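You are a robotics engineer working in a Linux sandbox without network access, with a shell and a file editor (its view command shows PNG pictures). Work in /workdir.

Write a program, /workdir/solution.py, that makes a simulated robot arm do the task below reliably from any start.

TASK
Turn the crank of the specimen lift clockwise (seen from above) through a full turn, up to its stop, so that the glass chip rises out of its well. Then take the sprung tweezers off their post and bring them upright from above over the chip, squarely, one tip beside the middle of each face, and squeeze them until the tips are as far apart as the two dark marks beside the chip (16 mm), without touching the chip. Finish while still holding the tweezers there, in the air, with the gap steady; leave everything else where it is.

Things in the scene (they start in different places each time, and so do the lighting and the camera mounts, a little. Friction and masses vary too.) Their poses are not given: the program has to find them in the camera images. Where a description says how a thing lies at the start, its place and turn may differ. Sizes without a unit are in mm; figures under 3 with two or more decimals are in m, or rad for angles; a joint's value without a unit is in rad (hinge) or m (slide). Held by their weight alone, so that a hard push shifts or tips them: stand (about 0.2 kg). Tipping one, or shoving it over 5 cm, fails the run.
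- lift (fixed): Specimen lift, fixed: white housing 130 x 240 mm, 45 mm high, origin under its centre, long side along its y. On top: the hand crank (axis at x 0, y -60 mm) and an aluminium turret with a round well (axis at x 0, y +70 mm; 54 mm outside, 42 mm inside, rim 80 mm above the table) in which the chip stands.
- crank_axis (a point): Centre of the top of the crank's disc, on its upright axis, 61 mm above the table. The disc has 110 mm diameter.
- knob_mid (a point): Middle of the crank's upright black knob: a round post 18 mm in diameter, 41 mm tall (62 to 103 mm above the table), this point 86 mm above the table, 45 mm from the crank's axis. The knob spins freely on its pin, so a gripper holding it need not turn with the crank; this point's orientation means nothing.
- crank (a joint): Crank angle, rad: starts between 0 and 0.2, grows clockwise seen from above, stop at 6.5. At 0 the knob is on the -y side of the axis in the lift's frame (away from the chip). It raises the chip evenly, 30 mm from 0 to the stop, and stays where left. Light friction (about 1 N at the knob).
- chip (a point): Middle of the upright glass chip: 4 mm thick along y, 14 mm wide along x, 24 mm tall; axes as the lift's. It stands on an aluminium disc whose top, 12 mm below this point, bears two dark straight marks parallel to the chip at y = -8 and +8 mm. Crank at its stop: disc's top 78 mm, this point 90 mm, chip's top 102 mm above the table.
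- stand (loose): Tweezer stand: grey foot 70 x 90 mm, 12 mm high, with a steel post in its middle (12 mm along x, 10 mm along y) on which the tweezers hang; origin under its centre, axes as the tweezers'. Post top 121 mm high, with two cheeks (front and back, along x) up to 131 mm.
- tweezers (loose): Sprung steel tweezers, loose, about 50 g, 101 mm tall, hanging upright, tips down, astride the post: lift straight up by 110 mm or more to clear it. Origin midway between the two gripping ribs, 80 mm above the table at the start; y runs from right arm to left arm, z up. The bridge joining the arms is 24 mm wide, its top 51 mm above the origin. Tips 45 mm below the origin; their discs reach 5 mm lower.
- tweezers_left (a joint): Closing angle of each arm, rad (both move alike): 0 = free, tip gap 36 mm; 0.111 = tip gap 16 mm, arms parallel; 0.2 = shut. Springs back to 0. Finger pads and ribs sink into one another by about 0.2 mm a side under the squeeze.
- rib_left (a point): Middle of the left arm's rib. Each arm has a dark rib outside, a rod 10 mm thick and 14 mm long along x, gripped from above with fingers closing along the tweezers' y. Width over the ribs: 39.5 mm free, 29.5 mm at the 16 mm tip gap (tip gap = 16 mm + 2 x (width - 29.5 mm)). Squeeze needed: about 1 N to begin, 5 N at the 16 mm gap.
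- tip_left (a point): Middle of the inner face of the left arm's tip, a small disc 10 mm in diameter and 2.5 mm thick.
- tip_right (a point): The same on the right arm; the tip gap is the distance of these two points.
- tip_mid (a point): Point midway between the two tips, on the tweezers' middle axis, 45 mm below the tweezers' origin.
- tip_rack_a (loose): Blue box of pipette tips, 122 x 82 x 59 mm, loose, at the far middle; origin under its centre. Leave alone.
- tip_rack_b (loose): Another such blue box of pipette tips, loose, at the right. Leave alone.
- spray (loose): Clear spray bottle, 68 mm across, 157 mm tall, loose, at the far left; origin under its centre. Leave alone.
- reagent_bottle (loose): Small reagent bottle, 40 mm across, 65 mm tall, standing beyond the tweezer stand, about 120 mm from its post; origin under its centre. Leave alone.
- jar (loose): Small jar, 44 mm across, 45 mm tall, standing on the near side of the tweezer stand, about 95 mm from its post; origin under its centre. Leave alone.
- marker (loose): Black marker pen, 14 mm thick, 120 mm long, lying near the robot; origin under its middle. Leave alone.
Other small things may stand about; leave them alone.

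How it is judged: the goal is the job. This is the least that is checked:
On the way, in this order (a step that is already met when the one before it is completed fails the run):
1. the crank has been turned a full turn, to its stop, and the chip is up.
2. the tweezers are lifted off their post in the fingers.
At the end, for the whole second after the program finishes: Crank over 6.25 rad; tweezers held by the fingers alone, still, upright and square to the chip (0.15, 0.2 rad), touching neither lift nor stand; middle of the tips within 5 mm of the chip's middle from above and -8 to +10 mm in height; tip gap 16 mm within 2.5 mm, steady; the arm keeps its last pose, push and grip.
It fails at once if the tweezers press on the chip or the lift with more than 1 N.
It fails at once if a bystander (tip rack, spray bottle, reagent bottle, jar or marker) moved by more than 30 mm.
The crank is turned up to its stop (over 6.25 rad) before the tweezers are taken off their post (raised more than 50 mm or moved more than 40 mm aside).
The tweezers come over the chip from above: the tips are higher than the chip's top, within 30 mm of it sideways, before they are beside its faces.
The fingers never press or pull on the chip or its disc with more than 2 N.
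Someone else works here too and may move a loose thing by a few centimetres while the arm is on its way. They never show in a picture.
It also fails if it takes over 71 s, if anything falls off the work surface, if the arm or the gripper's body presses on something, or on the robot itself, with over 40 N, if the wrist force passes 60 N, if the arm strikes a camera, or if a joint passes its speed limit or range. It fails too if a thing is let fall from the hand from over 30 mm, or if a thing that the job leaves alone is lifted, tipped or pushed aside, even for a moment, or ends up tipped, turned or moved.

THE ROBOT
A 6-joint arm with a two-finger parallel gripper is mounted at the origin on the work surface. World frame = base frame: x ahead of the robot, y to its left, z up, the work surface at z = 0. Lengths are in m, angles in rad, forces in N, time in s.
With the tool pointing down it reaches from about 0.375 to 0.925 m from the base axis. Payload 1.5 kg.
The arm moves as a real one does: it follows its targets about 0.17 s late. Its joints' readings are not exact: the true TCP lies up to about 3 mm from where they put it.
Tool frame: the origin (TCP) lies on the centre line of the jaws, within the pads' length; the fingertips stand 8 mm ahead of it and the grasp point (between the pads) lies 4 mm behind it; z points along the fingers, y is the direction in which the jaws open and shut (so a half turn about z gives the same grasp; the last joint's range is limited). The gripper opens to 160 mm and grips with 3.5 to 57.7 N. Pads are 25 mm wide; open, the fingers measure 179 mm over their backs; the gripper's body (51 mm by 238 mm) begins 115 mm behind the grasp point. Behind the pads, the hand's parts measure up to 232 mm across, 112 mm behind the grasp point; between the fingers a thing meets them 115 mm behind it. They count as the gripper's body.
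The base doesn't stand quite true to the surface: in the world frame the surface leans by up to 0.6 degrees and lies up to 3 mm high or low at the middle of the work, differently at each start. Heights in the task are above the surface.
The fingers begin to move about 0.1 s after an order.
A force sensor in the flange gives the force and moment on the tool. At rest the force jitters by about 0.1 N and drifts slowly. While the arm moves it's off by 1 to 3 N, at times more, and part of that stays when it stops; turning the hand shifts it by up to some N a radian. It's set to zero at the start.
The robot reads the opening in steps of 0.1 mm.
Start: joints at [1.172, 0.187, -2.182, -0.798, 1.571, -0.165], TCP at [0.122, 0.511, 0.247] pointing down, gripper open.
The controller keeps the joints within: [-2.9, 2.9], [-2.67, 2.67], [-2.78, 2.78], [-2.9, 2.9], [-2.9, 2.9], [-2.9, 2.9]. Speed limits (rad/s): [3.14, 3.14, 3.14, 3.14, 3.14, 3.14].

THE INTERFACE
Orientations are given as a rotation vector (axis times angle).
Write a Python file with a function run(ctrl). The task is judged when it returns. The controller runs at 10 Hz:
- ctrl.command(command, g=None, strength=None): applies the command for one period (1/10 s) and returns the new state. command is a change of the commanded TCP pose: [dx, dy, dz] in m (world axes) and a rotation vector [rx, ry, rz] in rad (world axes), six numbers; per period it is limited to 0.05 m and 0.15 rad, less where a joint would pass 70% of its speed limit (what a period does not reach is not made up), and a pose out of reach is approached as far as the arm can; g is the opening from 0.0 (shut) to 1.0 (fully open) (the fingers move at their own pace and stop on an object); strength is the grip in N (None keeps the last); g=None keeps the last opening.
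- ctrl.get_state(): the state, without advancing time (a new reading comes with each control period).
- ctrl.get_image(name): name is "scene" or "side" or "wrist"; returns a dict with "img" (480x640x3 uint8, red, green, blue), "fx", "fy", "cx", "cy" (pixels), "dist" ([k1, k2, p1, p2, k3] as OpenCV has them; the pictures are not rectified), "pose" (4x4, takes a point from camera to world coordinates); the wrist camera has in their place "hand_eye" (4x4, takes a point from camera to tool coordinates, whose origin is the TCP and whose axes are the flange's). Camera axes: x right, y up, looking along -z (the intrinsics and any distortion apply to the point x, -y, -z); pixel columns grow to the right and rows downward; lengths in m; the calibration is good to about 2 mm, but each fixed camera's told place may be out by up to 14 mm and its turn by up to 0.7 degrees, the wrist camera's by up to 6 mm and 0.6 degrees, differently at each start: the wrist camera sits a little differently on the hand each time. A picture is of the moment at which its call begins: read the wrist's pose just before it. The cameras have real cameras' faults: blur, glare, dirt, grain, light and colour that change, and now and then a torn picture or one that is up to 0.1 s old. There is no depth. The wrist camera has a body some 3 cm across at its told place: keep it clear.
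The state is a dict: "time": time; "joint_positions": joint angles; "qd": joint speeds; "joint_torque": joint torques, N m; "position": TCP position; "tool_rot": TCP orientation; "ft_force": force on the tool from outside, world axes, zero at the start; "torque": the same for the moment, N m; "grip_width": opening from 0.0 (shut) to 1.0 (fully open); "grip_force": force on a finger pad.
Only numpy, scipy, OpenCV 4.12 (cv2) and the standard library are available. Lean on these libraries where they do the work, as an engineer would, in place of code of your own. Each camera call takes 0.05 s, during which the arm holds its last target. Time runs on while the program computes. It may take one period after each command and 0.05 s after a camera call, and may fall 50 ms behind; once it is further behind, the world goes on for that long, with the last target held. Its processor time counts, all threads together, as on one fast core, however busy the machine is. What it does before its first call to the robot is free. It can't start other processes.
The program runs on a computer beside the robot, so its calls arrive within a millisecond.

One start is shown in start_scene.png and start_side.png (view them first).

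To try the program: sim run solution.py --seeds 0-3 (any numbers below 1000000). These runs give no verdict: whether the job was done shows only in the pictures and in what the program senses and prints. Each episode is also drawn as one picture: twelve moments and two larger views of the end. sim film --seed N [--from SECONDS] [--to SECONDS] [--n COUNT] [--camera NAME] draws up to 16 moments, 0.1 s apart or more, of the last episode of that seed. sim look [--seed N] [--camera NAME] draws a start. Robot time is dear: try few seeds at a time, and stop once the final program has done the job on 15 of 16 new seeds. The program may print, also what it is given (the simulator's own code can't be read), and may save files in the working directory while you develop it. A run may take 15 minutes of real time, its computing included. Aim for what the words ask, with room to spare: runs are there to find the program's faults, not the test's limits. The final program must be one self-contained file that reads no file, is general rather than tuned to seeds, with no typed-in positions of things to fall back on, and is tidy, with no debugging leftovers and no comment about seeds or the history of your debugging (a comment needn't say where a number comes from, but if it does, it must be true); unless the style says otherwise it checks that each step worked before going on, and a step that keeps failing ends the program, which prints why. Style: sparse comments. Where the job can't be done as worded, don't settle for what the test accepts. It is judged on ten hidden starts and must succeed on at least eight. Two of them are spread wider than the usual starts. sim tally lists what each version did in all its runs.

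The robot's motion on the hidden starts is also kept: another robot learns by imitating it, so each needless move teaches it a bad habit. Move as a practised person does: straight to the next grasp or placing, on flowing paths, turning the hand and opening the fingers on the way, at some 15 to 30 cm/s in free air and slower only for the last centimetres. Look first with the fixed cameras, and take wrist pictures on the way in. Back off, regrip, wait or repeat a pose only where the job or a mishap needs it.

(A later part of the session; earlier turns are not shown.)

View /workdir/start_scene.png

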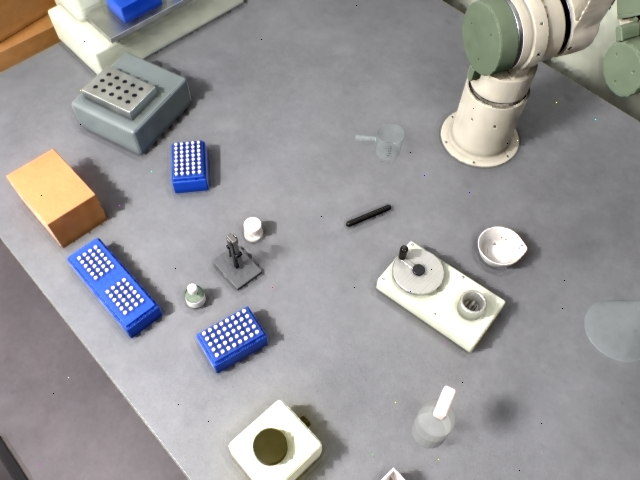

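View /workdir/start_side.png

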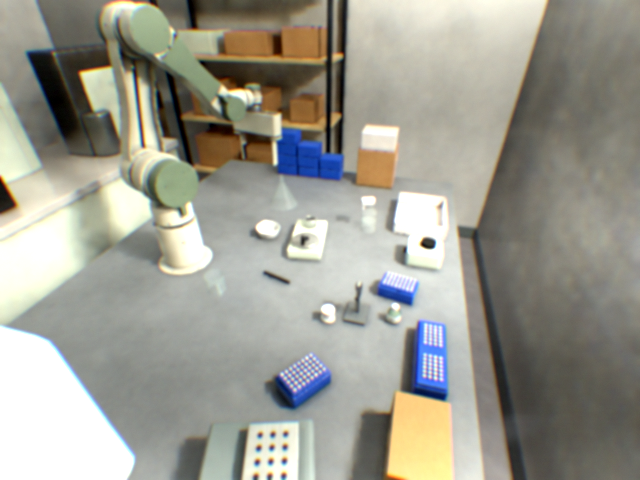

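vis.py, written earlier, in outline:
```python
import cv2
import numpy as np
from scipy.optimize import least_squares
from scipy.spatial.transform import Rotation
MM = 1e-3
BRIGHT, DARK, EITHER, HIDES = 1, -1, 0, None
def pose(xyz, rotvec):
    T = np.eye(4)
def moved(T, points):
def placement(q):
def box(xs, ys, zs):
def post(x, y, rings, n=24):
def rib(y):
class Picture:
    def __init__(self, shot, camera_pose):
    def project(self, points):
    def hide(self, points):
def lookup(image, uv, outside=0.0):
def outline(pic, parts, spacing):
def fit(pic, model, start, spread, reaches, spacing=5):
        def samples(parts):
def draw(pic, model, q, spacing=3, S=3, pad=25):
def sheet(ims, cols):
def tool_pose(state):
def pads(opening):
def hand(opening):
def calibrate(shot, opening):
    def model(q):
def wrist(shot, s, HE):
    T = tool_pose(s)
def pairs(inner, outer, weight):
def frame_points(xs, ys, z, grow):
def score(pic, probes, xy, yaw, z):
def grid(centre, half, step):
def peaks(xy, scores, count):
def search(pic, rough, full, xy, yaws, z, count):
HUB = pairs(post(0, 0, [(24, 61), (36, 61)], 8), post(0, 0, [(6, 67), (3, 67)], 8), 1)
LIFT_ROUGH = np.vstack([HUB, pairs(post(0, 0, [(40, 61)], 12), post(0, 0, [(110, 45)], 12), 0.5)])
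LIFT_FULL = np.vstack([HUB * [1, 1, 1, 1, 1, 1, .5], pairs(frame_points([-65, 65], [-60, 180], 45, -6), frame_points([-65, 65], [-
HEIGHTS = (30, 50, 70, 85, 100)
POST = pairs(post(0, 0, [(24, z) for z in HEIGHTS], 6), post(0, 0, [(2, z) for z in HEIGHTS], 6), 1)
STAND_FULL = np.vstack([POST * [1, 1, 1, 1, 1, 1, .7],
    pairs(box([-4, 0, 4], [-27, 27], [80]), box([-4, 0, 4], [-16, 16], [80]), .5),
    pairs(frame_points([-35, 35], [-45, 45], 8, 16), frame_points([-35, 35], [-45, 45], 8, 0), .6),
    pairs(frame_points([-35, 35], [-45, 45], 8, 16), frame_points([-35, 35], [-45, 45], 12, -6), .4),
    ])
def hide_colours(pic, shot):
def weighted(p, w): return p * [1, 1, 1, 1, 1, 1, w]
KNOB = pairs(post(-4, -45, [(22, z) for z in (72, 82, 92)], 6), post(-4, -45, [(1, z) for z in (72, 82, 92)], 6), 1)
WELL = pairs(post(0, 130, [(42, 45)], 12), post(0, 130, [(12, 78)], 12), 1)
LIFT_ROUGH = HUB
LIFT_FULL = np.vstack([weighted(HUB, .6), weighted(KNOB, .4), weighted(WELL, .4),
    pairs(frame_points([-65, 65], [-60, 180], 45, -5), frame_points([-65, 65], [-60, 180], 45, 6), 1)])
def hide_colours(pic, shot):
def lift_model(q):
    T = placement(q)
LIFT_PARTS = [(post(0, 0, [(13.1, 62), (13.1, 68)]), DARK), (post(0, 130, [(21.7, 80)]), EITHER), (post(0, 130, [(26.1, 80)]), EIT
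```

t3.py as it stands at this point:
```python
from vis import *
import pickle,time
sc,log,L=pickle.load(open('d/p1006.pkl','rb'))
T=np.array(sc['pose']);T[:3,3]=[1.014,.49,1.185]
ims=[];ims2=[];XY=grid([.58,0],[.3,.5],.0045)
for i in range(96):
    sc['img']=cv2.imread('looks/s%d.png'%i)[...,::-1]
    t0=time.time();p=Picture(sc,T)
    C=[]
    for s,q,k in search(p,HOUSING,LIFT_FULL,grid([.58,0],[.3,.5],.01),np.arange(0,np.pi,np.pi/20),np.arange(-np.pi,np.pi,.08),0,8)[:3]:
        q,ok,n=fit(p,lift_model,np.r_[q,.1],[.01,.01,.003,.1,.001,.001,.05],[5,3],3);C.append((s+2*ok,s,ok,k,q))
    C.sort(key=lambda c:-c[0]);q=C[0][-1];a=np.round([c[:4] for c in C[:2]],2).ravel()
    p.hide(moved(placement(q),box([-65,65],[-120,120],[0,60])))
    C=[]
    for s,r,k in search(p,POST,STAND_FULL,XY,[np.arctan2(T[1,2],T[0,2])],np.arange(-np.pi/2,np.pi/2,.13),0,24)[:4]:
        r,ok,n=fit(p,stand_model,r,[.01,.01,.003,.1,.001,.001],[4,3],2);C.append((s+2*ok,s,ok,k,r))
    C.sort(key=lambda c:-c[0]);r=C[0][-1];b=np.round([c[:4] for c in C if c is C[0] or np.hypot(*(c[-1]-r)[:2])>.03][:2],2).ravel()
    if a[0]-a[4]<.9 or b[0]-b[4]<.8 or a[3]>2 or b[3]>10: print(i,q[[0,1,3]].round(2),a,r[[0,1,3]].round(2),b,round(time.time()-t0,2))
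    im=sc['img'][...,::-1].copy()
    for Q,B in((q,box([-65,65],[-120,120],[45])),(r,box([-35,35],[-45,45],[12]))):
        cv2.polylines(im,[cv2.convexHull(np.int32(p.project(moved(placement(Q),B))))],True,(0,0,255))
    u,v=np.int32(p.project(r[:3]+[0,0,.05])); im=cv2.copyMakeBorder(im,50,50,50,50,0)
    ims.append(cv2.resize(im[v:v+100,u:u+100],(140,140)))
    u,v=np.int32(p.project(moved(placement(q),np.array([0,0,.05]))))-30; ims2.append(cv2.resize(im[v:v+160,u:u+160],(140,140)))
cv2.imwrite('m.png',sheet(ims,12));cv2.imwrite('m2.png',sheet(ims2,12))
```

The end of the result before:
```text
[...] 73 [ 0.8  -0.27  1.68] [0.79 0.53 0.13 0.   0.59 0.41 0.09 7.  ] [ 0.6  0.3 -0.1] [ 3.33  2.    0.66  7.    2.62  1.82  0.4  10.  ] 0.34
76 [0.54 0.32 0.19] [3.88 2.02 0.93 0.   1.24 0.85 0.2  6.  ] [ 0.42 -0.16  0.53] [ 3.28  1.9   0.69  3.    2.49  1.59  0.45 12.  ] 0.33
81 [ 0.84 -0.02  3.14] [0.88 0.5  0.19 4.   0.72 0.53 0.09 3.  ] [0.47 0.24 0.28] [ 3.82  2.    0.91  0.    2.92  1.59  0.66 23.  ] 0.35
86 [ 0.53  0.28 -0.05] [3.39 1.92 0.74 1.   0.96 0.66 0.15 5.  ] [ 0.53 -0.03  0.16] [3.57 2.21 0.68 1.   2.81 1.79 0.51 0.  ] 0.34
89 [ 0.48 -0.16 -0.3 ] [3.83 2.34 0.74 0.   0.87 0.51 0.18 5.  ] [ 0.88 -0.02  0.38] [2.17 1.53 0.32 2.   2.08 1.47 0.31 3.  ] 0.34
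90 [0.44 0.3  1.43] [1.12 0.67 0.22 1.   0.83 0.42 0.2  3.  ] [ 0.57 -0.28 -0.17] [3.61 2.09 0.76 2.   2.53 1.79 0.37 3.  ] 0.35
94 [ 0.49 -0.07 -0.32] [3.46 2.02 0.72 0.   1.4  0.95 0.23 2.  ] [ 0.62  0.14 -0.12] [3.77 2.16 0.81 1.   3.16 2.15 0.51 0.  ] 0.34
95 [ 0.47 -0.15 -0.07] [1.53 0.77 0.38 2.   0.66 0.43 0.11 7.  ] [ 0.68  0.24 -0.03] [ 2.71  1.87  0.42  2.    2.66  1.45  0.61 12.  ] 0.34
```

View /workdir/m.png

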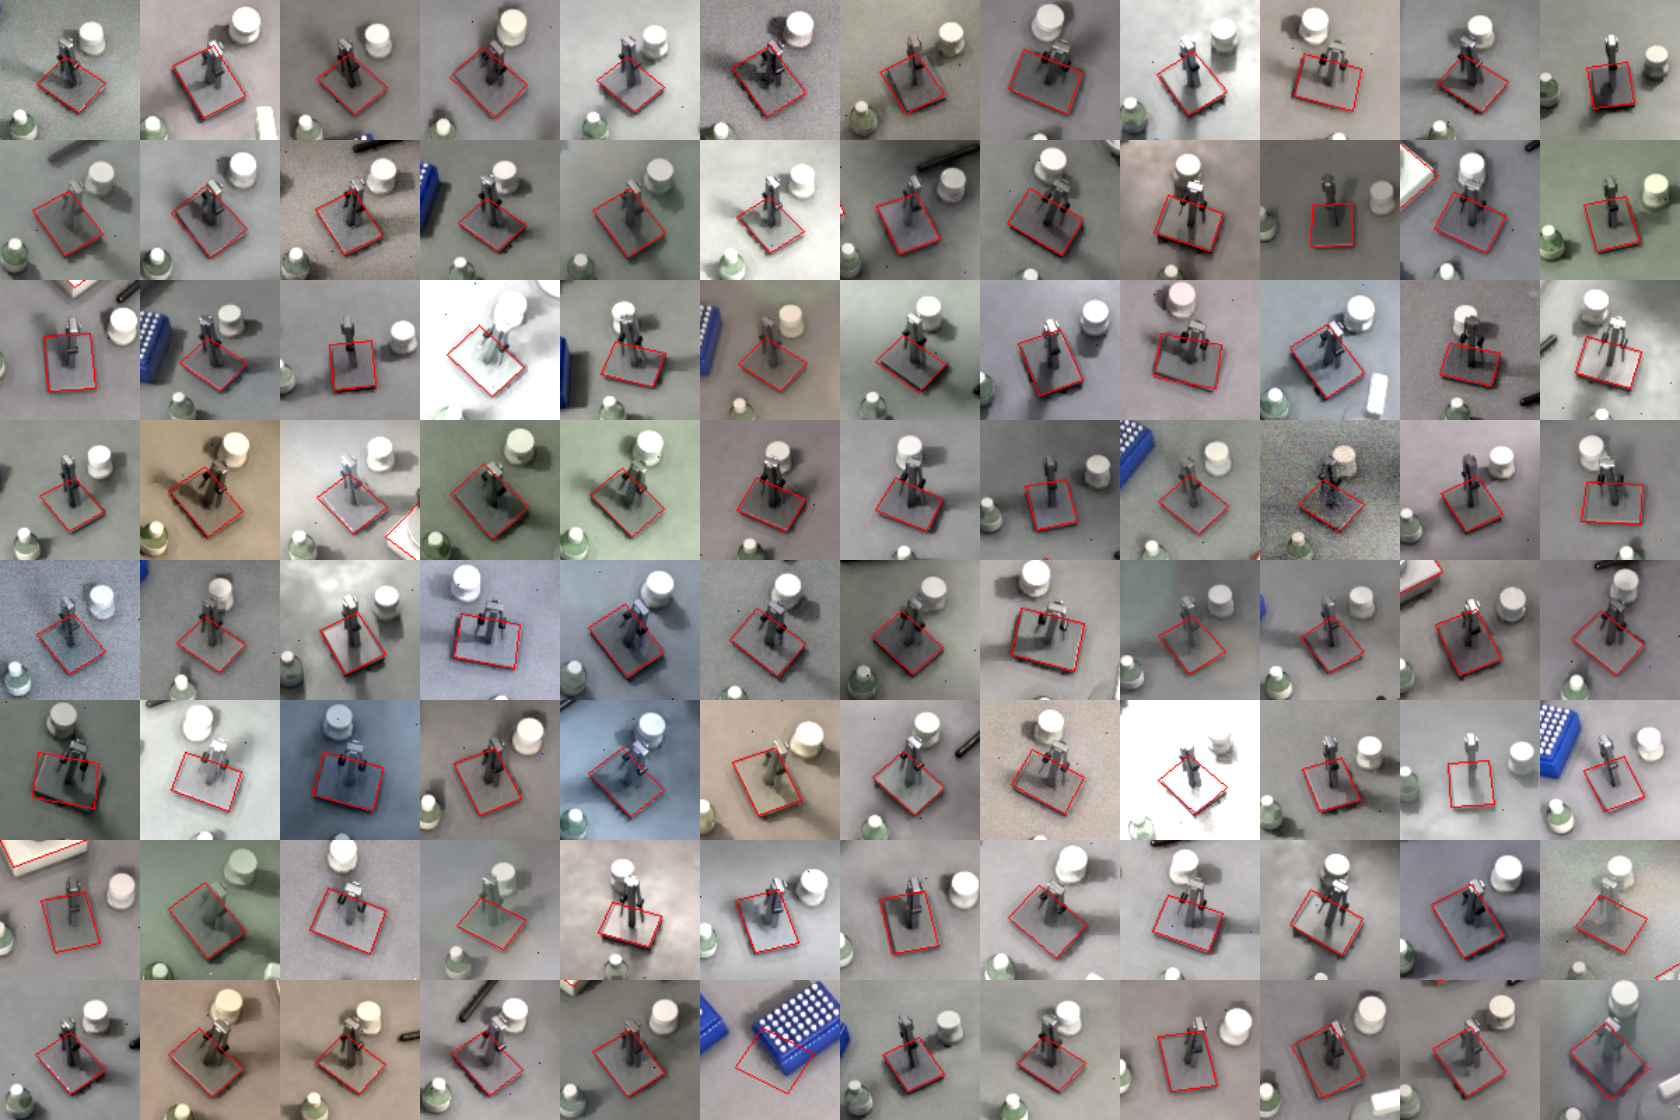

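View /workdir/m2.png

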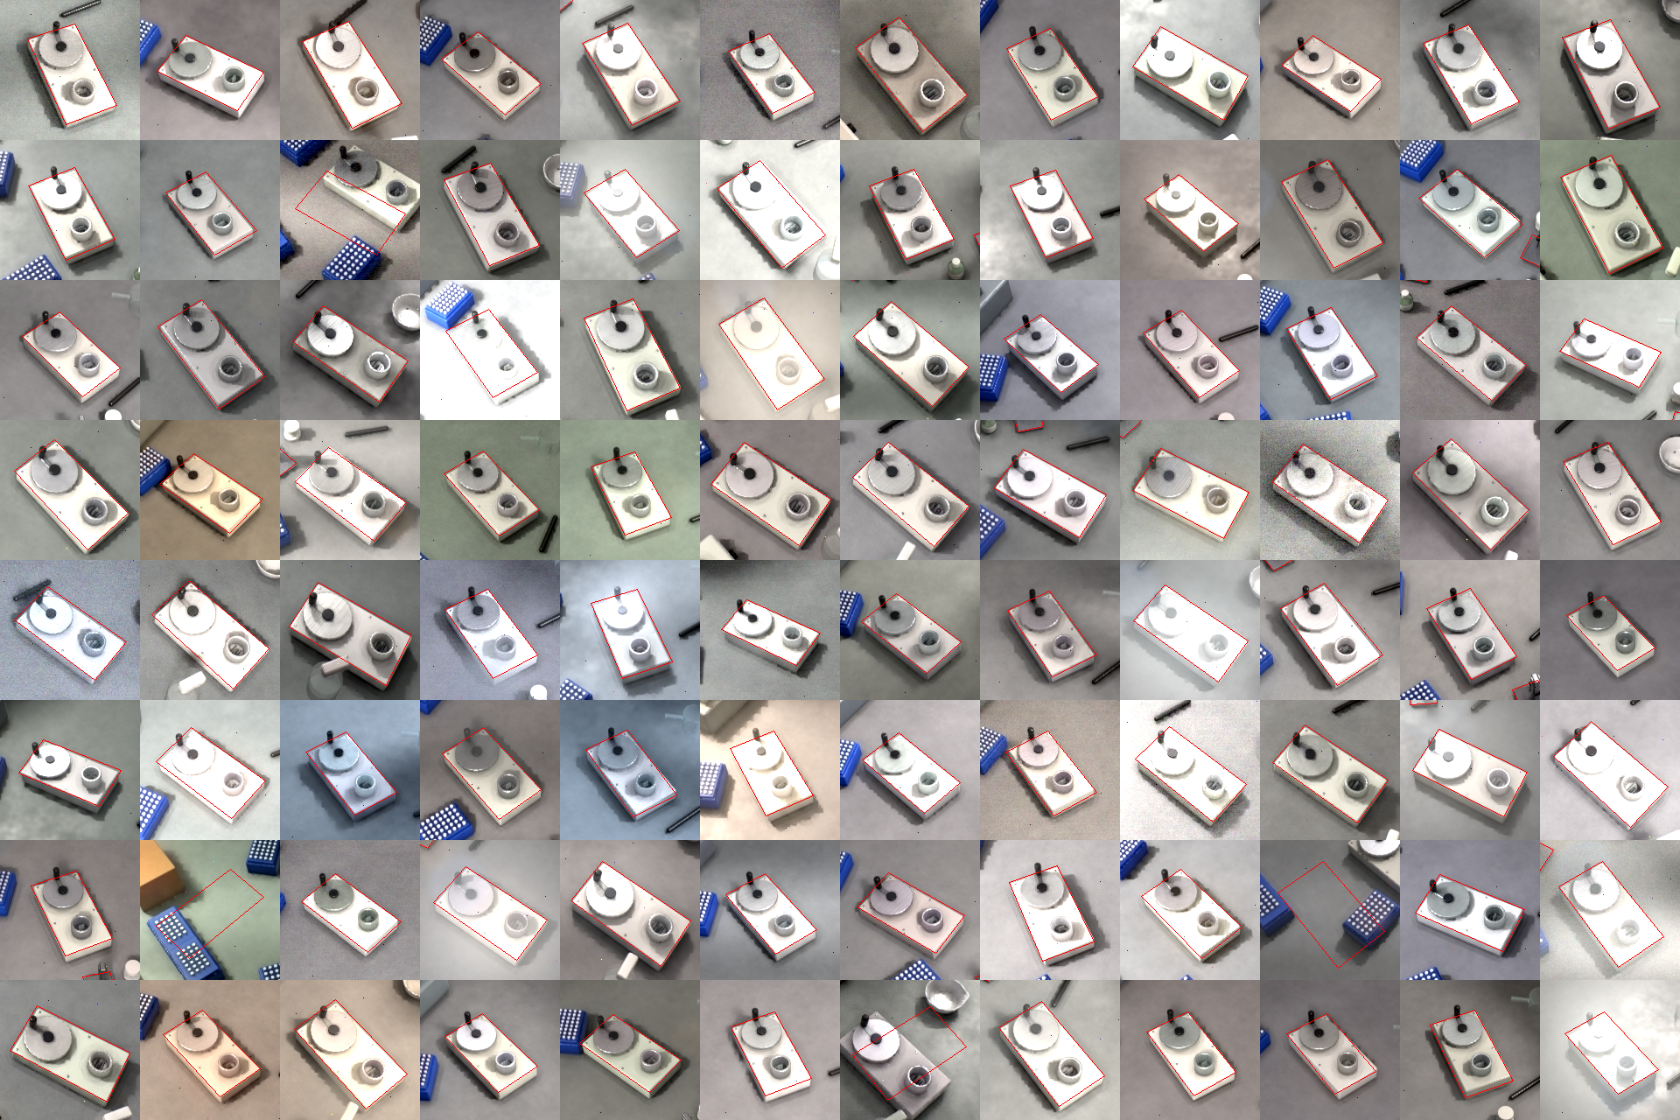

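```bash
cd /workdir; cat > solution.py <<'E'
"""Crank the specimen lift up, fetch the tweezers and hold them round the chip at a 16 mm gap."""
import cv2
import numpy as np
from scipy.spatial.transform import Rotation

cv2.setNumThreads(1)

MM = 1e-3
PERIOD, LAG = 0.1, 0.17
FULL_OPENING = 160            # openings are in mm
GRASP_POINT = 4 * MM          # above the TCP when the tool points down
SPEED, ACCELERATION = 0.28, 0.6
CRANK_RADIUS, CRANK_STOP = 45 * MM, 6.5
KNOB_HEIGHT, RIB_HEIGHT, CHIP_HEIGHT, TIP_DROP = 89 * MM, 80 * MM, 90 * MM, 45 * MM
CARRY_OPENING = 33
FINAL_OPENING = 29.5 - 2 * 0.2    # width over the ribs, less what the pads sink in


class Failure(Exception):
    pass


# ---------------------------------------------------------------- geometry

def pose(xyz, rotvec=(0, 0, 0)):
    T = np.eye(4)
    T[:3, :3] = cv2.Rodrigues(np.asarray(rotvec, float))[0]
    T[:3, 3] = xyz
    return T


def moved(T, points):
    return points @ T[:3, :3].T + T[:3, 3]


def placement(q):
    """Pose of a thing from x, y, z, yaw and two small leans."""
    return pose(q[:3], [q[4], q[5], 0]) @ pose([0, 0, 0], [0, 0, q[3]])


def wrap(angle, period=2 * np.pi):
    return (angle + period / 2) % period - period / 2


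def capped(vector, limit):
    return vector * min(1.0, limit / (np.linalg.norm(vector) + 1e-12))


def box(xs, ys, zs):
    return MM * np.array([[x, y, z] for x in xs for y in ys for z in zs], float)


def rings(x, y, levels, n=24):
    """Points on level circles about (x, y), from (radius, height) pairs."""
    a = np.linspace(0, 2 * np.pi, n, endpoint=False)
    return MM * np.vstack([np.c_[x + r * np.cos(a), y + r * np.sin(a), np.full(n, z)] for r, z in levels])


def border(xs, ys, z, out, n=6):
    """Points along a rectangle's sides, set outward by `out`."""
    along = np.linspace(0.1, 0.9, n)
    return np.vstack([box(np.interp(along, [0, 1], xs), [ys[0] - out, ys[1] + out], [z]),
                      box([xs[0] - out, xs[1] + out], np.interp(along, [0, 1], ys), [z])])


def grid(centre, half, step):
    xs, ys = (c + np.arange(-h, h + step / 2, step) for c, h in zip(centre, np.broadcast_to(half, 2)))
    return np.stack(np.meshgrid(xs, ys), -1).reshape(-1, 2)


# ---------------------------------------------------------------- models, in mm
# A model is a list of convex parts, nearest to the camera first, each with its shade against
# what lies round it. The lift's origin is on the table under the crank's axis.

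BRIGHT, DARK, EITHER, HIDES = 1, -1, 0, None
HOUSING = (-65, 65), (-60, 180)
FOOT = (-35, 35), (-45, 45)
WELL_Y = 130

LIFT_PARTS = [
    (rings(0, 0, [(13.1, 62), (13.1, 68)]), DARK),
    (rings(0, WELL_Y, [(21.7, 80)]), EITHER),
    (rings(0, WELL_Y, [(26.1, 80)]), EITHER),
    (rings(0, WELL_Y, [(27, 80), (27, 45)]), HIDES),
    (rings(0, 0, [(54.5, 60.5)], 36), EITHER),
    (box(*HOUSING, [44]), BRIGHT)]
KNOB_PARTS = [
    (rings(0, -45, [(9, 70), (9, 101), (7, 103)]), DARK),
    (rings(0, -45, [(9, 62), (9, 70)]), HIDES)]
STAND_PARTS = [
    (box([-4.9, 4.9], [-11.7, 11.7], [131]), EITHER),
    (box([-10, 10], [-5, 5], [131]), HIDES),
    *[(np.vstack([box([-5, 5], [9 * s, 12 * s], [130]), box([-4, 4], [13 * s, 16 * s], [83])]), HIDES)
      for s in (1, -1)],
    *[(rings(80, 14.75 * s, [(5, -7), (5, 7)], 16)[:, ::-1], DARK) for s in (1, -1)],
    (box([-7, 7], [-5, 5], [12, 131]), HIDES),
    (box([-34, 34], [-44, 44], [12]), EITHER)]


def placed(T, parts):
    return [(moved(T, vertices), shade) for vertices, shade in parts]


def crank_frame(q, angle):
    return placement(q) @ pose([0, 0, 0], [0, 0, -angle])


def lift_model(q):
    return placed(crank_frame(q, q[6]), KNOB_PARTS) + placed(placement(q), LIFT_PARTS)


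def stand_model(q):
    return placed(placement(q), STAND_PARTS)


def knob_point(q, angle):
    return moved(crank_frame(q, angle), np.array([0, -CRANK_RADIUS, KNOB_HEIGHT]))


def pad_parts(opening):
    return [(box([-11.3, 11.3], [s * opening / 2, s * (opening / 2 + 3)], [8, -58.2]), DARK) for s in (1, -1)]


def hand_hulls(opening):
    """Generous hulls round the fingers and their slides, in the tool frame."""
    hulls = []
    for s in (1, -1):
        face = s * (opening / 2 - 2)
        hulls.append(np.vstack([box([-15, 15], [face, face + 14 * s], [10]),
                                box([-17, 17], [face, face + 24 * s], [-115])]))
        hulls.append(box([-20, 20], [face, face + 62 * s], [-90, -115]))
    return hulls


def cue(bright, dark, weight, signed=True):
    """Pairs of points whose contrast betrays a thing."""
    return np.stack([bright, dark], 1).reshape(-1, 3), weight, signed


HUB_CUE = cue(rings(0, 0, [(24, 61), (36, 61)], 8), rings(0, 0, [(6, 67), (3, 67)], 8), 0.6)
HOUSING_CUE = cue(border(*HOUSING, 45, -10, 4), border(*HOUSING, 25, 22, 4), 0.5)
LIFT_CUES = [
    HUB_CUE,
    cue(rings(-4, -45, [(22, z) for z in (72, 82, 92)], 6), rings(-4, -45, [(1, z) for z in (72, 82, 92)], 6), 0.5),
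    cue(rings(0, WELL_Y, [(42, 45)], 12), rings(0, WELL_Y, [(12, 78)], 12), 0.4),
    cue(border(*HOUSING, 45, -5), border(*HOUSING, 45, 6), 1.0)]
POST_CUE = cue(box([0], [-27, 27], range(25, 101, 15)), box([0], [-2, 2], range(25, 101, 15)), 1.0)
STAND_CUES = [
    cue(box([-4, 0, 4], [-27, 27], [80]), box([-4, 0, 4], [-16, 16], [80]), 0.5),
    cue(border(*FOOT, 6, 14), border(*FOOT, 8, 0), 0.8),
    cue(border(*FOOT, 12, 3), border(*FOOT, 12, -4), 0.8, signed=False)]


# ---------------------------------------------------------------- vision

class Picture:
    """An undistorted grey picture, the projection into it and a mask of what is hidden."""

    def __init__(self, shot, grey, camera_pose):
        K = np.array([[shot["fx"], 0, shot["cx"]], [0, shot["fy"], shot["cy"]], [0, 0, 1]])
        grey = cv2.undistort(np.float32(grey), K, np.asarray(shot["dist"]))
        self.grey = cv2.GaussianBlur(grey, (0, 0), 0.8) + 10
        self.P = K @ np.diag([1, -1, -1]) @ np.linalg.inv(camera_pose)[:3]
        self.hidden = np.full(grey.shape, 255, np.uint8)
        self.hidden[10:-10, 10:-10] = 0

    def project(self, points):
        h = points @ self.P[:, :3].T + self.P[:, 3]
        return h[..., :2] / np.maximum(h[..., 2:], 0.01)

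    def hide(self, points):
        cv2.fillConvexPoly(self.hidden, cv2.convexHull(np.int32(np.round(self.project(points)))), 255)


def cue_scores(pic, log_grey, cues, xy, z, yaw):
    """How strongly and evenly the cues show for a thing standing at each xy."""
    points = moved(pose([0, 0, z], [0, 0, yaw]), np.vstack([c[0] for c in cues]))
    h = (np.float32(points @ pic.P[:, :3].T + pic.P[:, 3]).T[:, :, None]
         + np.float32(xy @ pic.P[:, :2].T).T[:, None])
    value = cv2.remap(log_grey, h[0] / h[2], h[1] / h[2], cv2.INTER_LINEAR, borderValue=np.nan)
    contrast = np.nan_to_num(value[::2] - value[1::2])
    contrast /= abs(contrast) + 0.08
    total = 0
    for (_, weight, signed), part in zip(cues, np.split(contrast, np.cumsum([len(c[0]) // 2 for c in cues]))):
        part = part if signed else abs(part)
        total = total + weight * (part.mean(0) - 0.8 * part.std(0))
    return total


def search(pic, xy, z, rough, rough_yaws, fine, fine_yaws, count):
    """Score the `count` best places for the rough cues closely; (score, placement), best first."""
    log_grey = np.where(pic.hidden, np.float32(np.nan), np.log(pic.grey))

    def table(cues, places, yaws):
        return np.array([cue_scores(pic, log_grey, cues, places, z, yaw) for yaw in yaws])

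    scores, near = table(rough, xy, rough_yaws).max(0), []
    for _ in range(count):
        peak = xy[scores.argmax()]
        scores[((xy - peak) ** 2).sum(1) < 0.02 ** 2] = -np.inf
        near.append(grid(peak, 0.009, 0.003))
    places = np.vstack(near)
    scores = table(fine, places, fine_yaws) + table(rough, places, rough_yaws).max(0)
    found = []
    for patch, part in zip(near, np.split(scores, count, axis=1)):
        i, j = np.unravel_index(part.argmax(), part.shape)
        found.append((part[i, j], np.array([*patch[j], z, fine_yaws[i], 0, 0])))
    return sorted(found, key=lambda f: -f[0])


def outline(pic, parts, spacing):
    """Visible samples on the parts' outlines: the two vertices each lies between, its share of
    the way, its outward normal in the picture and its part's shade."""
    hidden, rows, first = pic.hidden.copy(), [], 0
    for vertices, shade in parts:
        uv = pic.project(vertices)
        a = cv2.convexHull(np.float32(uv), returnPoints=False)[:, 0]
        b = np.roll(a, -1)
        if shade is not HIDES:
            edge = uv[b] - uv[a]
            length = np.linalg.norm(edge, axis=1) + 1e-9
            ends = np.cumsum(length)
            s = np.linspace(0, ends[-1], int(np.clip(ends[-1] / spacing, 12, 120)), endpoint=False)
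            k = np.searchsorted(ends, s)
            share = 1 - (ends[k] - s) / length[k]
            at = pic.project(vertices[a[k]] + share[:, None] * (vertices[b[k]] - vertices[a[k]]))
            normal = edge[k, ::-1] * [1, -1] / length[k, None]
            seen = cv2.remap(hidden, np.float32(at[None]), None, cv2.INTER_NEAREST, borderValue=255)[0] == 0
            rows.append(np.c_[a[k] + first, b[k] + first, share, normal, np.full(len(k), shade)][seen])
        hull = np.int32(np.round(uv[a]))
        cv2.fillConvexPoly(hidden, hull, 255)
        cv2.polylines(hidden, [hull], True, 255, 3)
        first += len(vertices)
    rows = np.vstack(rows)
    return rows[:, 0].astype(int), rows[:, 1].astype(int), rows[:, 2:3], rows[:, 3:5], rows[:, 5:]


def nearest_edges(pic, at, normal, shade, reach):
    """Offset along each normal to the likeliest edge, in pixels, and that edge's contrast."""
    steps = np.arange(-reach - 1, reach + 1.25, 0.5)
    profile = cv2.remap(pic.grey, np.float32(at[:, None] + steps[:, None] * normal[:, None]), None,
                        cv2.INTER_LINEAR, borderMode=cv2.BORDER_REPLICATE)
    inner, outer, steps = profile[:, :-4], profile[:, 4:], steps[3:-3]
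    drop = np.where(shade == EITHER, abs(inner - outer), (inner - outer) * shade)
    left, mid, right = drop[:, :-2], drop[:, 1:-1], drop[:, 2:]
    contrast = ((mid >= left) & (mid > right)) * (2 * drop / (inner + outer))[:, 1:-1].clip(0)
    offset = steps + 0.25 * ((left - right) / np.minimum(left - 2 * mid + right, -1e-6)).clip(-1, 1)
    best = np.arange(len(at)), (contrast * np.exp(-(steps / reach) ** 2)).argmax(1)
    return offset[best], contrast[best]


def fit(pic, model, start, spread, reaches, spacing=4):
    """Fit the outlines of model(q) to the picture's edges, with the prior start +- spread.
    Returns q and the share of the outline that lies on an edge."""
    q, spread = np.array(start, float), np.asarray(spread, float)
    for reach in reaches:
        a, b, share, normal, shade = outline(pic, model(q), spacing)
        if len(a) < 30:
            return q, 0.0

        def samples(q):
            v = np.vstack([part[0] for part in model(q)])
            return pic.project(v[a] + share * (v[b] - v[a]))

        at = samples(q)
        slope = np.stack([((samples(q + d) - at) * normal).sum(1) for d in np.diag(spread / 100)], 1) * 100
        offset, contrast = nearest_edges(pic, at, normal, shade, reach)
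        step = np.zeros(len(q))
        for scale in np.geomspace(reach / 2, max(reach / 6, 0.6), 5):
            weight = np.tanh(contrast / 0.12) / (1 + ((slope @ step - offset) / scale) ** 2) / 4
            step = np.linalg.solve(slope.T @ (weight[:, None] * slope) + np.eye(len(q)),
                                   slope.T @ (weight * offset) - (q - start) / spread)
        q = q + step * spread
    return q, np.mean((abs(slope @ step - offset) < 1.2) & (contrast > 0.04))


def ranked(pic, model, found, spread, reaches, spacing):
    """Candidates fitted, distinct and best first."""
    fits = [(score, *fit(pic, model, q, spread, reaches, spacing)) for score, q in found]
    kept = []
    for _, q, _ in sorted(fits, key=lambda f: -f[0] - 2 * f[2]):
        if all(np.linalg.norm(q[:2] - other[:2]) > 0.05 for other in kept):
            kept.append(q)
    return kept


def survey(ctrl):
    """Candidate placements of the lift and of the stand, from the scene camera."""
    shots = [ctrl.get_image("scene") for _ in range(3)]
    a, b, c = (s["img"].max(2) for s in shots)
    camera = np.asarray(shots[0]["pose"])
    pic = Picture(shots[0], np.clip(a, np.minimum(b, c), np.maximum(b, c)), camera)
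    bench = [0.58, 0], [0.3, 0.5]
    spread = [0.01, 0.01, 0.003, 0.1, 0.001, 0.001]

    turns = np.arange(-np.pi, np.pi, 0.08)
    found = (search(pic, grid(*bench, 0.005), 0, [HUB_CUE], [0], LIFT_CUES, turns, 10)[:2]
             + search(pic, grid(*bench, 0.01), 0, [HOUSING_CUE], turns[::2], LIFT_CUES, turns, 10)[:2])
    lifts = ranked(pic, lift_model, [(s, np.r_[q, 0.1]) for s, q in found], spread + [0.05], [5, 3], 3)

    pic.hide(moved(placement(lifts[0]), box(*HOUSING, [0, 60])))
    view = np.arctan2(camera[1, 2], camera[0, 2])
    found = search(pic, grid(*bench, 0.0045), 0, [POST_CUE], [view], STAND_CUES, np.arange(0, np.pi, 0.13), 36)
    return lifts, ranked(pic, stand_model, found[:6], spread, [4, 3], 2)


def calibrate_wrist(ctrl):
    """The wrist camera's true pose on the hand, from where it sees the finger pads."""
    pads = pad_parts(ctrl.get_state()["grip_width"] * FULL_OPENING)
    best, best_quality = None, 0.6
    for _ in range(4):
        shot = ctrl.get_image("wrist")
        told = np.asarray(shot["hand_eye"])
        pic = Picture(shot, shot["img"][..., 1], told)
        q, quality = fit(pic, lambda q: placed(told @ np.linalg.inv(told @ pose(q[:3], q[3:])), pads),
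                         np.zeros(6), [0.004] * 3 + [0.006] * 3, [24, 14, 8, 5, 3, 3])
        if quality > best_quality:
            best, best_quality = told @ pose(q[:3], q[3:]), quality
        if best_quality > 0.9:
            break
    if best is None:
        raise Failure("the wrist camera does not see the finger pads")
    return best


class Track:
    """A thing's placement: the median of its latest sightings by the wrist camera."""

    def __init__(self, q):
        self.q, self.sightings, self.misses = np.array(q), [], 0

    def sure(self):
        recent = np.array(self.sightings[-3:])
        return (len(recent) == 3 and self.misses < 3
                and np.sort(np.linalg.norm(recent[:, :2] - self.q[:2], axis=1))[1] < 3 * MM)

    def update(self, pic):
        q, quality = self.refine(pic, self.q)
        if quality < self.good:
            q, quality = max([(q, quality)] + [self.refine(pic, start) for start in self.look_round(pic)],
                             key=lambda f: f[1])
        if quality < self.good:
            self.misses += 1
            return
        if self.sightings and np.linalg.norm(q[:2] - self.q[:2]) > 0.015:
            self.sightings = []
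        self.sightings.append(q)
        self.q, self.misses = np.median(self.sightings[-5:], 0), 0


class LiftTrack(Track):
    good = 0.55

    def refine(self, pic, start):
        reaches = [6, 4, 3] if self.sightings else [12, 6, 4, 3]
        return fit(pic, lift_model, np.r_[start[:4], 0, 0, self.q[6]],
                   [0.01, 0.01, 0.006, 0.05, 0.005, 0.005, 0.1], reaches)

    def look_round(self, pic):
        yaws = self.q[3] + np.arange(-0.12, 0.13, 0.04)
        found = search(pic, grid(self.q[:2], 0.045, 0.005), self.q[2], LIFT_CUES, yaws[1::2], LIFT_CUES, yaws, 1)
        return [q for _, q in found]


class StandTrack(Track):
    good = 0.65

    def __init__(self, q, table_height):
        super().__init__(q)
        self.table_height = table_height

    def refine(self, pic, start):
        yaw = self.q[3] + wrap(start[3] - self.q[3], np.pi)
        return fit(pic, stand_model, [*start[:2], self.table_height, yaw, 0, 0],
                   [0.01, 0.01, 0.002, 0.1, 0.004, 0.004], [7, 4, 3], 3)

    def look_round(self, pic):
        yaws = np.arange(0, np.pi, np.pi / 24)
        found = search(pic, grid(self.q[:2], 0.08, 0.004), self.table_height,
                       STAND_CUES, yaws[::2], STAND_CUES, yaws, 4)
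        return [q for _, q in found[:2]]


# ---------------------------------------------------------------- motion

def pointing_down(yaw):
    return Rotation.from_euler("xz", [np.pi, yaw])


class Arm:
    """Sends the TCP to absolute targets, pointing down, and trims out the steady error."""

    def __init__(self, ctrl, hand_eye):
        self.ctrl, self.hand_eye = ctrl, hand_eye
        self.state = ctrl.get_state()
        self.target, self.sent = self.position.copy(), self.position.copy()
        x_axis = Rotation.from_rotvec(self.state["tool_rot"]).apply([1, 0, 0])
        self.yaw = np.arctan2(x_axis[1], x_axis[0])
        self.trim = np.zeros(3)
        self.history = [(self.state["time"], *self.target)]
        self.load = []

    @property
    def position(self):
        return np.asarray(self.state["position"])

    @property
    def force(self):
        return np.asarray(self.state["ft_force"])

    @property
    def opening(self):
        return self.state["grip_width"] * FULL_OPENING

    def step(self, target=None, yaw=None, opening=None, strength=None, free=True):
        target = self.target if target is None else np.array(target)
        yaw = self.yaw if yaw is None else yaw
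        command = np.r_[target + self.trim - self.sent, 0, 0, yaw - self.yaw]
        self.state = self.ctrl.command(command, g=opening and opening / FULL_OPENING, strength=strength)
        now = self.state["time"]
        self.history = self.history[-8:] + [(now - PERIOD + 1e-4, *self.target), (now, *target)]
        self.sent, self.target, self.yaw = target + self.trim, target, yaw
        if free:
            times, *axes = np.array(self.history).T
            due, earlier = np.array([np.interp([now - LAG, now - LAG - 0.2], times, axis) for axis in axes]).T
            travel = abs(target - due) + abs(due - earlier)
            self.trim = self.trim + 0.25 * (due - self.position) / (1 + (travel / 0.008) ** 2)

    def hold(self, periods, **orders):
        for _ in range(periods):
            self.step(**orders)

    def look(self):
        tool = pose(self.position, self.state["tool_rot"])
        shot = self.ctrl.get_image("wrist")
        pic = Picture(shot, shot["img"][..., 1], tool @ self.hand_eye)
        for hull in hand_hulls(self.opening) + self.load:
            pic.hide(moved(tool, hull))
        return pic

    def approach(self, track, aim, gate, cruise, opening, rise=0.0, on_look=None):
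        """Flow to aim(track.q), watching the thing on the way in: up by `rise`, across at the height
        `cruise`, and down the last `gate` only once lined up. False if the thing is not seen."""
        velocity, turn_rate = np.zeros(3), 0.0
        leave_height = self.target[2] + rise
        for _ in range(150):
            goal, goal_yaw = aim(track.q)
            bearing = np.arctan2(goal[1], goal[0])
            turn = bearing + wrap(goal_yaw - bearing, np.pi) - self.yaw
            distance = np.linalg.norm(goal[:2] - self.target[:2])
            height = self.target[2] - goal[2]
            if track.sure() and np.linalg.norm(goal - self.position) < 1.5 * MM and abs(turn) < 0.02:
                return True

            dt = PERIOD
            if distance < 0.17 and height > 0.012 and self.position[2] > leave_height or not track.sure() and distance < 0.02:
                pic = self.look()
                track.update(pic)
                if on_look:
                    on_look(pic)
                dt += 0.05
                if track.misses > 12:
                    return False

            if self.position[2] > leave_height:
                leave_height = -np.inf
            astray = max(distance, abs(turn) * 0.04, 0 if track.sure() else 0.012)
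            floor = np.interp(astray, [0.004, 0.012, 0.07], [goal[2], goal[2] + gate, cruise])
            floor = max(floor, leave_height + 0.03)
            may_cross = self.position[2] > leave_height and (distance < 0.012 or height > gate - 0.012)

            wanted = np.zeros(3)
            if may_cross:
                wanted[:2] = heading(self.target[:2], goal[:2]) * braking_speed(distance, SPEED, dt)
            climb = floor - self.target[2]
            wanted[2] = np.sign(climb) * braking_speed(abs(climb), 0.2 if climb > 0 else 0.04 + 1.3 * abs(height), dt)
            velocity += capped(wanted - velocity, 1.3 * ACCELERATION * dt)
            rate = turn / max(distance / SPEED * 0.8, 0.3) if may_cross else 0.0
            turn_rate += np.clip(np.clip(rate, -0.9, 0.9) - turn_rate, -3 * dt, 3 * dt)
            self.step(self.target + velocity * dt, self.yaw + turn_rate * dt, opening)
        raise Failure("the hand did not settle on its goal")


def braking_speed(distance, limit, dt):
    return min(limit, np.sqrt(ACCELERATION * distance), distance / (dt + 0.08))


def heading(here, there):
    """Direction of travel: straight, unless that would pass too near the base."""
    way = (there - here) / (np.linalg.norm(there - here) + 1e-9)
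    nearest = here + way * np.clip(-here @ way, 0, np.linalg.norm(there - here))
    shortfall = min(0.42, np.linalg.norm(here), np.linalg.norm(there)) - np.linalg.norm(nearest)
    if shortfall > 1e-4:
        way = way + here / np.linalg.norm(here) * shortfall / max(np.linalg.norm(nearest - here), 0.05)
    return way / (np.linalg.norm(way) + 1e-9)


# ---------------------------------------------------------------- the job

def below(point, depth):
    return point - [0, 0, depth]


def grip_knob(arm, candidates):
    for q in candidates[:2]:
        lift = LiftTrack(q)
        for attempt in range(2):
            if not arm.approach(lift, lambda q: (below(knob_point(q, q[6]), GRASP_POINT), q[3]),
                                gate=0.045, cruise=0.21, opening=50, rise=0.05 * attempt):
                break
            arm.hold(4, opening=8, strength=10, free=False)
            if abs(arm.opening - 18) < 2.5:
                return lift
            arm.hold(3, opening=50)
    raise Failure("could not find and grip the crank's knob")


def turn_crank(arm, lift):
    """Lead the knob round, yielding sideways, until the stop is felt; then let go."""
    q = lift.q
    axis = moved(placement(q), np.array([0, 0, KNOB_HEIGHT]))
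    angle, rate, give = q[6], 0.0, np.zeros(3)
    rest = arm.force
    reached = angle
    while True:
        rate = min(rate + 0.5, 2.0, 0.3 + np.sqrt(5 * max(CRANK_STOP - 0.12 - angle, 0)))
        angle += rate * PERIOD
        arm.step(below(knob_point(q, angle), GRASP_POINT) + give, free=False)
        dx, dy = (arm.position - axis)[:2]
        reached += wrap(q[3] - np.pi / 2 - np.arctan2(dy, dx) - reached)
        outward = np.array([dx, dy, 0]) / np.hypot(dx, dy)
        force = arm.force - rest
        drag = force @ np.cross([0, 0, 1], outward)
        give += outward * np.clip(force @ outward, -15, 15) * 0.04 * MM
        if abs(arm.opening - 18) > 4:
            raise Failure("the knob slipped out of the fingers")
        if np.linalg.norm(force) > 35:
            raise Failure(f"the crank jams at {reached:.2f} rad")
        if reached > CRANK_STOP - 0.15 and drag > 6 or angle > CRANK_STOP + 0.2:
            break
    if reached < CRANK_STOP - 0.15:
        raise Failure(f"the crank stopped short, at {reached:.2f} rad")
    arm.hold(2, target=below(knob_point(q, reached), GRASP_POINT) + give, opening=50, free=False)
    lift.q[6] = CRANK_STOP
    lift.sightings = []


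def grip_tweezers(arm, candidates, table_height):
    for q in candidates[:3]:
        stand = StandTrack(q, table_height)
        for _ in range(2):
            if not arm.approach(stand, lambda q: (moved(placement(q), np.array([0, 0, RIB_HEIGHT - GRASP_POINT])), q[3]),
                                gate=0.08, cruise=0.21, opening=66, rise=0.035):
                break
            for opening in (46, 40, 36, CARRY_OPENING, CARRY_OPENING, CARRY_OPENING):
                arm.step(opening=opening, strength=12, free=False)
            if arm.state["grip_force"] > 1.5:
                return
            arm.hold(3, opening=66)
            stand.sightings = []
    raise Failure("could not find and grip the tweezers")


def bring_over_chip(arm, lift):
    arm.load = [box([-9, 9], [-18, 18], [-58, 48])]

    def aim(q):
        return moved(placement(q), np.array([0, WELL_Y * MM, CHIP_HEIGHT + TIP_DROP - GRASP_POINT])), q[3]

    if not arm.approach(lift, aim, gate=0.04, cruise=0.225, opening=None, rise=0.11):
        raise Failure("lost sight of the lift")
    if arm.state["grip_force"] < 1.5:
        raise Failure("the tweezers are no longer in the fingers")


def squeeze(arm):
    order = CARRY_OPENING
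    for order in np.linspace(CARRY_OPENING, FINAL_OPENING, 5)[1:]:
        arm.step(opening=order)
    for _ in range(5):
        arm.hold(3, opening=order)
        if abs(arm.opening - FINAL_OPENING) < 0.2:
            return
        order -= arm.opening - FINAL_OPENING
    raise Failure(f"the opening stays at {arm.opening:.1f} mm")


def run(ctrl):
    try:
        hand_eye = calibrate_wrist(ctrl)
        lifts, stands = survey(ctrl)
        arm = Arm(ctrl, hand_eye)
        lift = grip_knob(arm, lifts)
        turn_crank(arm, lift)
        grip_tweezers(arm, stands, lift.q[2])
        bring_over_chip(arm, lift)
        squeeze(arm)
    except Failure as reason:
        print("Stopped:", reason)
E
cat > dev.py <<'E'
import sys, pickle, time, numpy as np, importlib.util
spec=importlib.util.spec_from_file_location('sol','/workdir/solution.py'); S=importlib.util.module_from_spec(spec); spec.loader.exec_module(S)
np.set_printoptions(precision=1,suppress=True,linewidth=170)
class Rec:
    def __init__(s,c): s.c=c; s.ev=[]; s.key=None
    def get_state(s): return s.c.get_state()
    def get_image(s,n):
        st=s.c.get_state(); im=s.c.get_image(n); s.ev.append(('img',n,st,im))
        if n=='scene': s.key='%d_%d'%tuple(np.round(np.array(im['pose'])[:2,3]*1e4))
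        return im
    def command(s,c,g=None,strength=None):
        st=s.c.command(c,g=g,strength=strength); s.ev.append(('cmd',np.array(c),g,st)); return st
def setup(ctrl):
    r=Rec(ctrl)
    up=S.Track.update
    def update(self,pic):
        t=time.process_time(); up(self,pic)
        r.ev.append(('trk',type(self).__name__,self.misses,self.sightings[-1].copy() if self.sightings else None,self.q.copy(),time.process_time()-t,getattr(self,'quality',0)))
    S.Track.update=update
    for name in ('calibrate_wrist','survey','grip_knob','turn_crank','grip_tweezers','bring_over_chip','squeeze'):
        def w(f,name=name):
            def g(*a):
                o=f(*a); r.ev.append(('done',name,ctrl.get_state(),o if name in('calibrate_wrist','survey') else None)); return o
            return g
        setattr(S,name,w(getattr(S,name)))
    return r
def finish(r):
    st=r.get_state(); r.get_image('wrist')
    print('key',r.key,' '.join('%s %.1f'%(e[1],e[2]['time']) for e in r.ev if e[0]=='done'),'open %.2f F %.2f'%(st['grip_width']*160,st['grip_force']))
    pickle.dump(r.ev,open('/workdir/d/r%s.pkl'%r.key,'wb'))
def run(ctrl):
    r=setup(ctrl)
    try: S.run(r)
    finally: finish(r)
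E
cat > t4.py <<'E'
import solution as S, pickle, cv2, numpy as np, time
from vis import sheet
sc,log,L=pickle.load(open('d/p1006.pkl','rb'))
T=np.array(sc['pose']);T[:3,3]=[1.014,.49,1.185];sc['pose']=T
class C:
    def get_image(s,n): return sc
ims=[];ims2=[]
for i in range(96):
    sc['img']=cv2.imread('looks/s%d.png'%i)[...,::-1]
    t0=time.time();l,s=S.survey(C());q,r=l[0],s[0];t0=time.time()-t0
    p=S.Picture(sc,sc['img'][...,1],T)
    im=sc['img'][...,::-1].copy()
    for Q,B in((q,S.box(*S.HOUSING,[45])),(r,S.box(*S.FOOT,[12]))):
        cv2.polylines(im,[cv2.convexHull(np.int32(p.project(S.moved(S.placement(Q),B))))],True,(0,0,255))
    u,v=np.int32(p.project(r[:3]+[0,0,.05])); im=cv2.copyMakeBorder(im,50,50,50,50,0)
    ims.append(cv2.resize(im[v:v+100,u:u+100],(100,100)))
    u,v=np.int32(p.project(S.moved(S.placement(q),np.array([0,0.06,.05]))))-30; ims2.append(cv2.resize(im[v:v+160,u:u+160],(100,100)))
    if abs(q[3])>.6: print(i,'flip',q)
print(t0)
cv2.imwrite('m.png',np.vstack([sheet(ims,16),sheet(ims2,16)]))
E
python3 t4.py
```

View /workdir/m.png

```text
52 flip [ 5.70790535e-01 -1.56056260e-02 -3.73298712e-04  2.79886953e+00
 -8.79277810e-06 -5.52456340e-06  1.01765746e-01]
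0.7052121162414551
```

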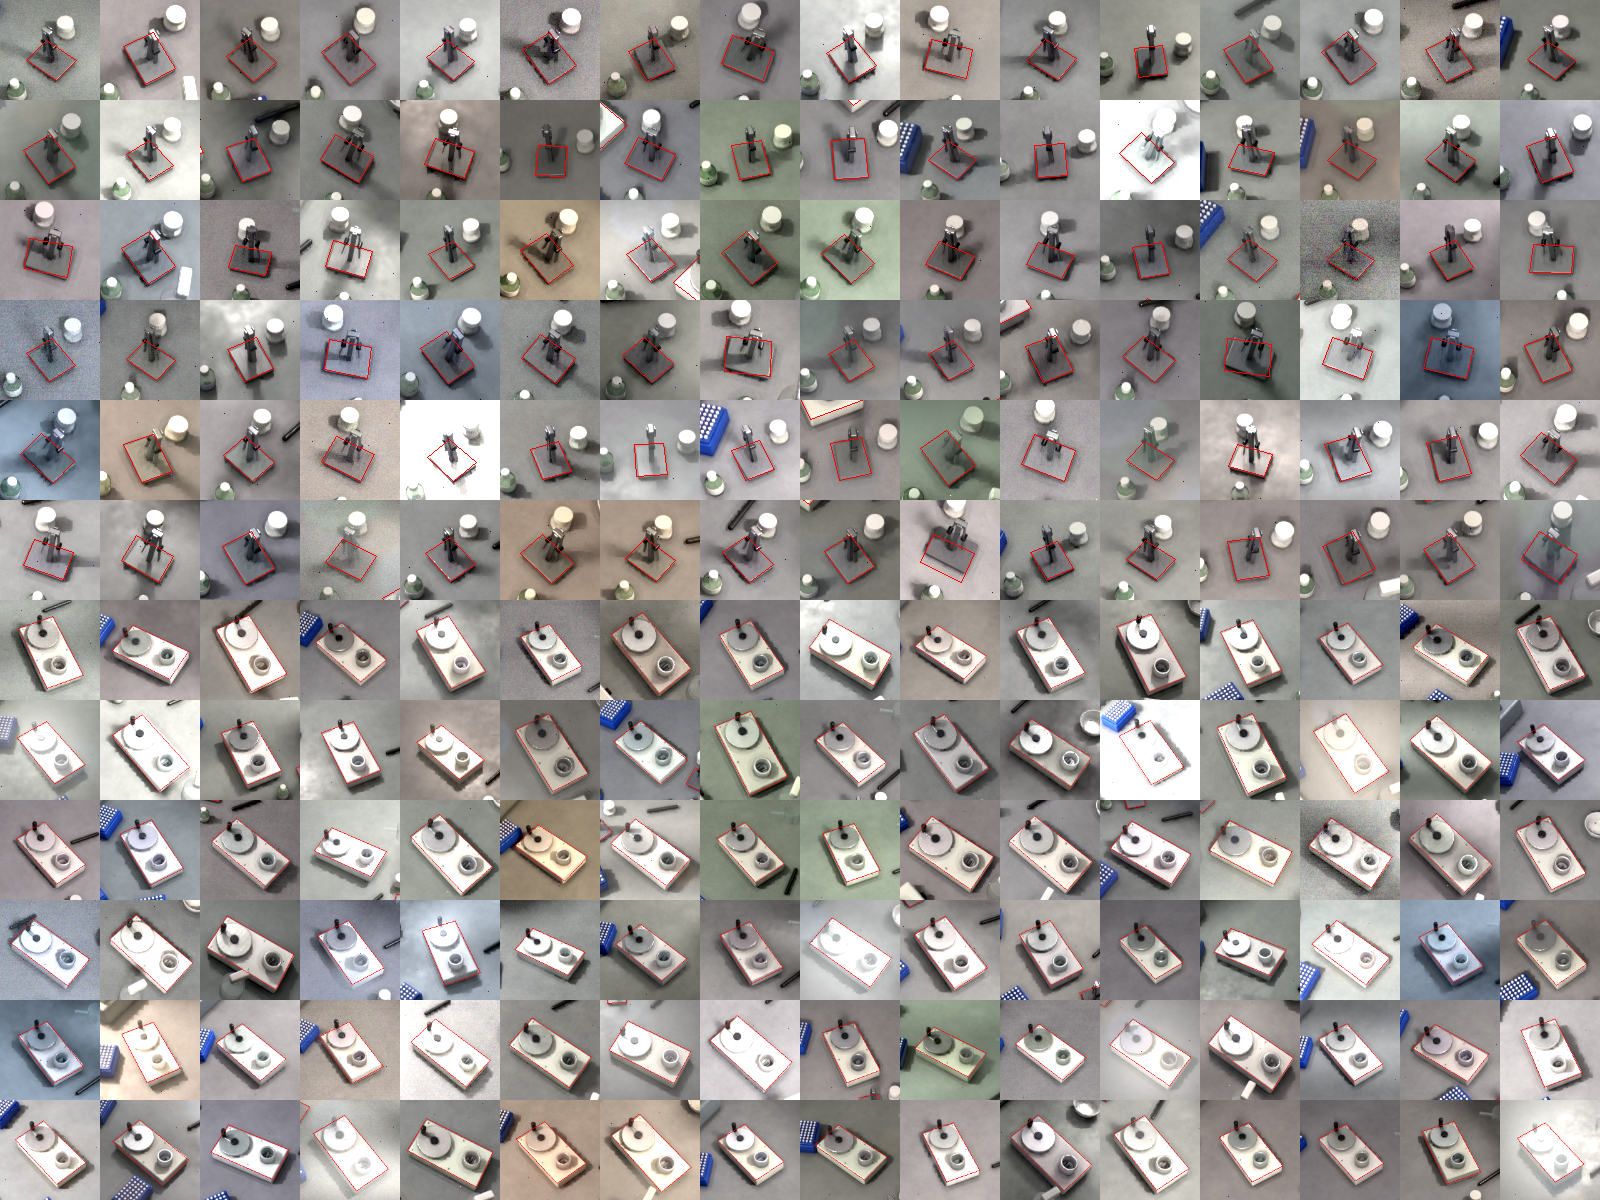

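```bash
cd /workdir; python3 - <<'E'
s=open('solution.py').read()
s=s.replace('''    lifts = ranked(pic, lift_model''','''    score, q = found[2]
    found.append((score - 0.2, np.r_[moved(placement(q), np.array([0, sum(HOUSING[1]) * MM, 0])), q[3] + np.pi, 0, 0]))
    lifts = ranked(pic, lift_model''')
s=s.replace("        if quality < self.good:\n            self.misses","        self.quality = quality\n        if quality < self.good:\n            self.misses")
open('solution.py','w').write(s)
E
python3 t4.py; sim run dev.py --seeds 0-1
cat > show.py <<'E'
import pickle,sys,numpy as np
from scipy.spatial.transform import Rotation as Ro
np.set_printoptions(precision=1,suppress=True,linewidth=190)
ev=pickle.load(open('d/r%s.pkl'%sys.argv[1],'rb'))
for e in ev:
    if e[0]=='cmd':
        s=e[3]; print('%.2f'%s['time'],'c',e[1][[0,1,2,5]]*1e3,'p',s['position']*1e3,'F',s['ft_force'],'w %.1f %.1f'%(s['grip_width']*160,s['grip_force']))
    elif e[0]=='trk': print('      ',e[1],e[2],None if e[3] is None else e[3]*1e3,'t %.3f q %.2f'%e[5:7])
    elif e[0]=='done': print('=====',e[1])
E
```

```text
52 flip [ 5.28118616e-01 -1.39086450e-01 -6.50884443e-04  5.93999021e+00
  1.75439272e-05 -1.00635362e-05  8.62776694e-02]
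0.7317070960998535
seed 0: ran (19.07 s, 0.52 s of it while the program computed)
  peaks (forces smoothed over 0.04 s; joint_speed as a share of its limit): {'wrist_N': 15.41, 'joint_speed': 0.34}
  printed:
    key 10064_4887 calibrate_wrist 0.2 survey 0.9 grip_knob 5.0 turn_crank 9.4 grip_tweezers 13.4 bring_over_chip 17.0 squeeze 17.7 open 29.22 F 5.02
seed 1: ran (20.64 s, 0.49 s of it while the program computed)
  peaks (forces smoothed over 0.04 s; joint_speed as a share of its limit): {'wrist_N': 12.9, 'joint_speed': 0.3}
  printed:
    key 10220_4770 calibrate_wrist 0.1 survey 0.7 grip_knob 6.4 turn_crank 10.7 grip_tweezers 15.1 bring_over_chip 18.6 squeeze 19.3 open 29.22 F 5.02
seed 0 drawn, picture: /workdir/pics/film_12_0.png
seed 1 drawn, picture: /workdir/pics/film_12_1.png
2 run
```

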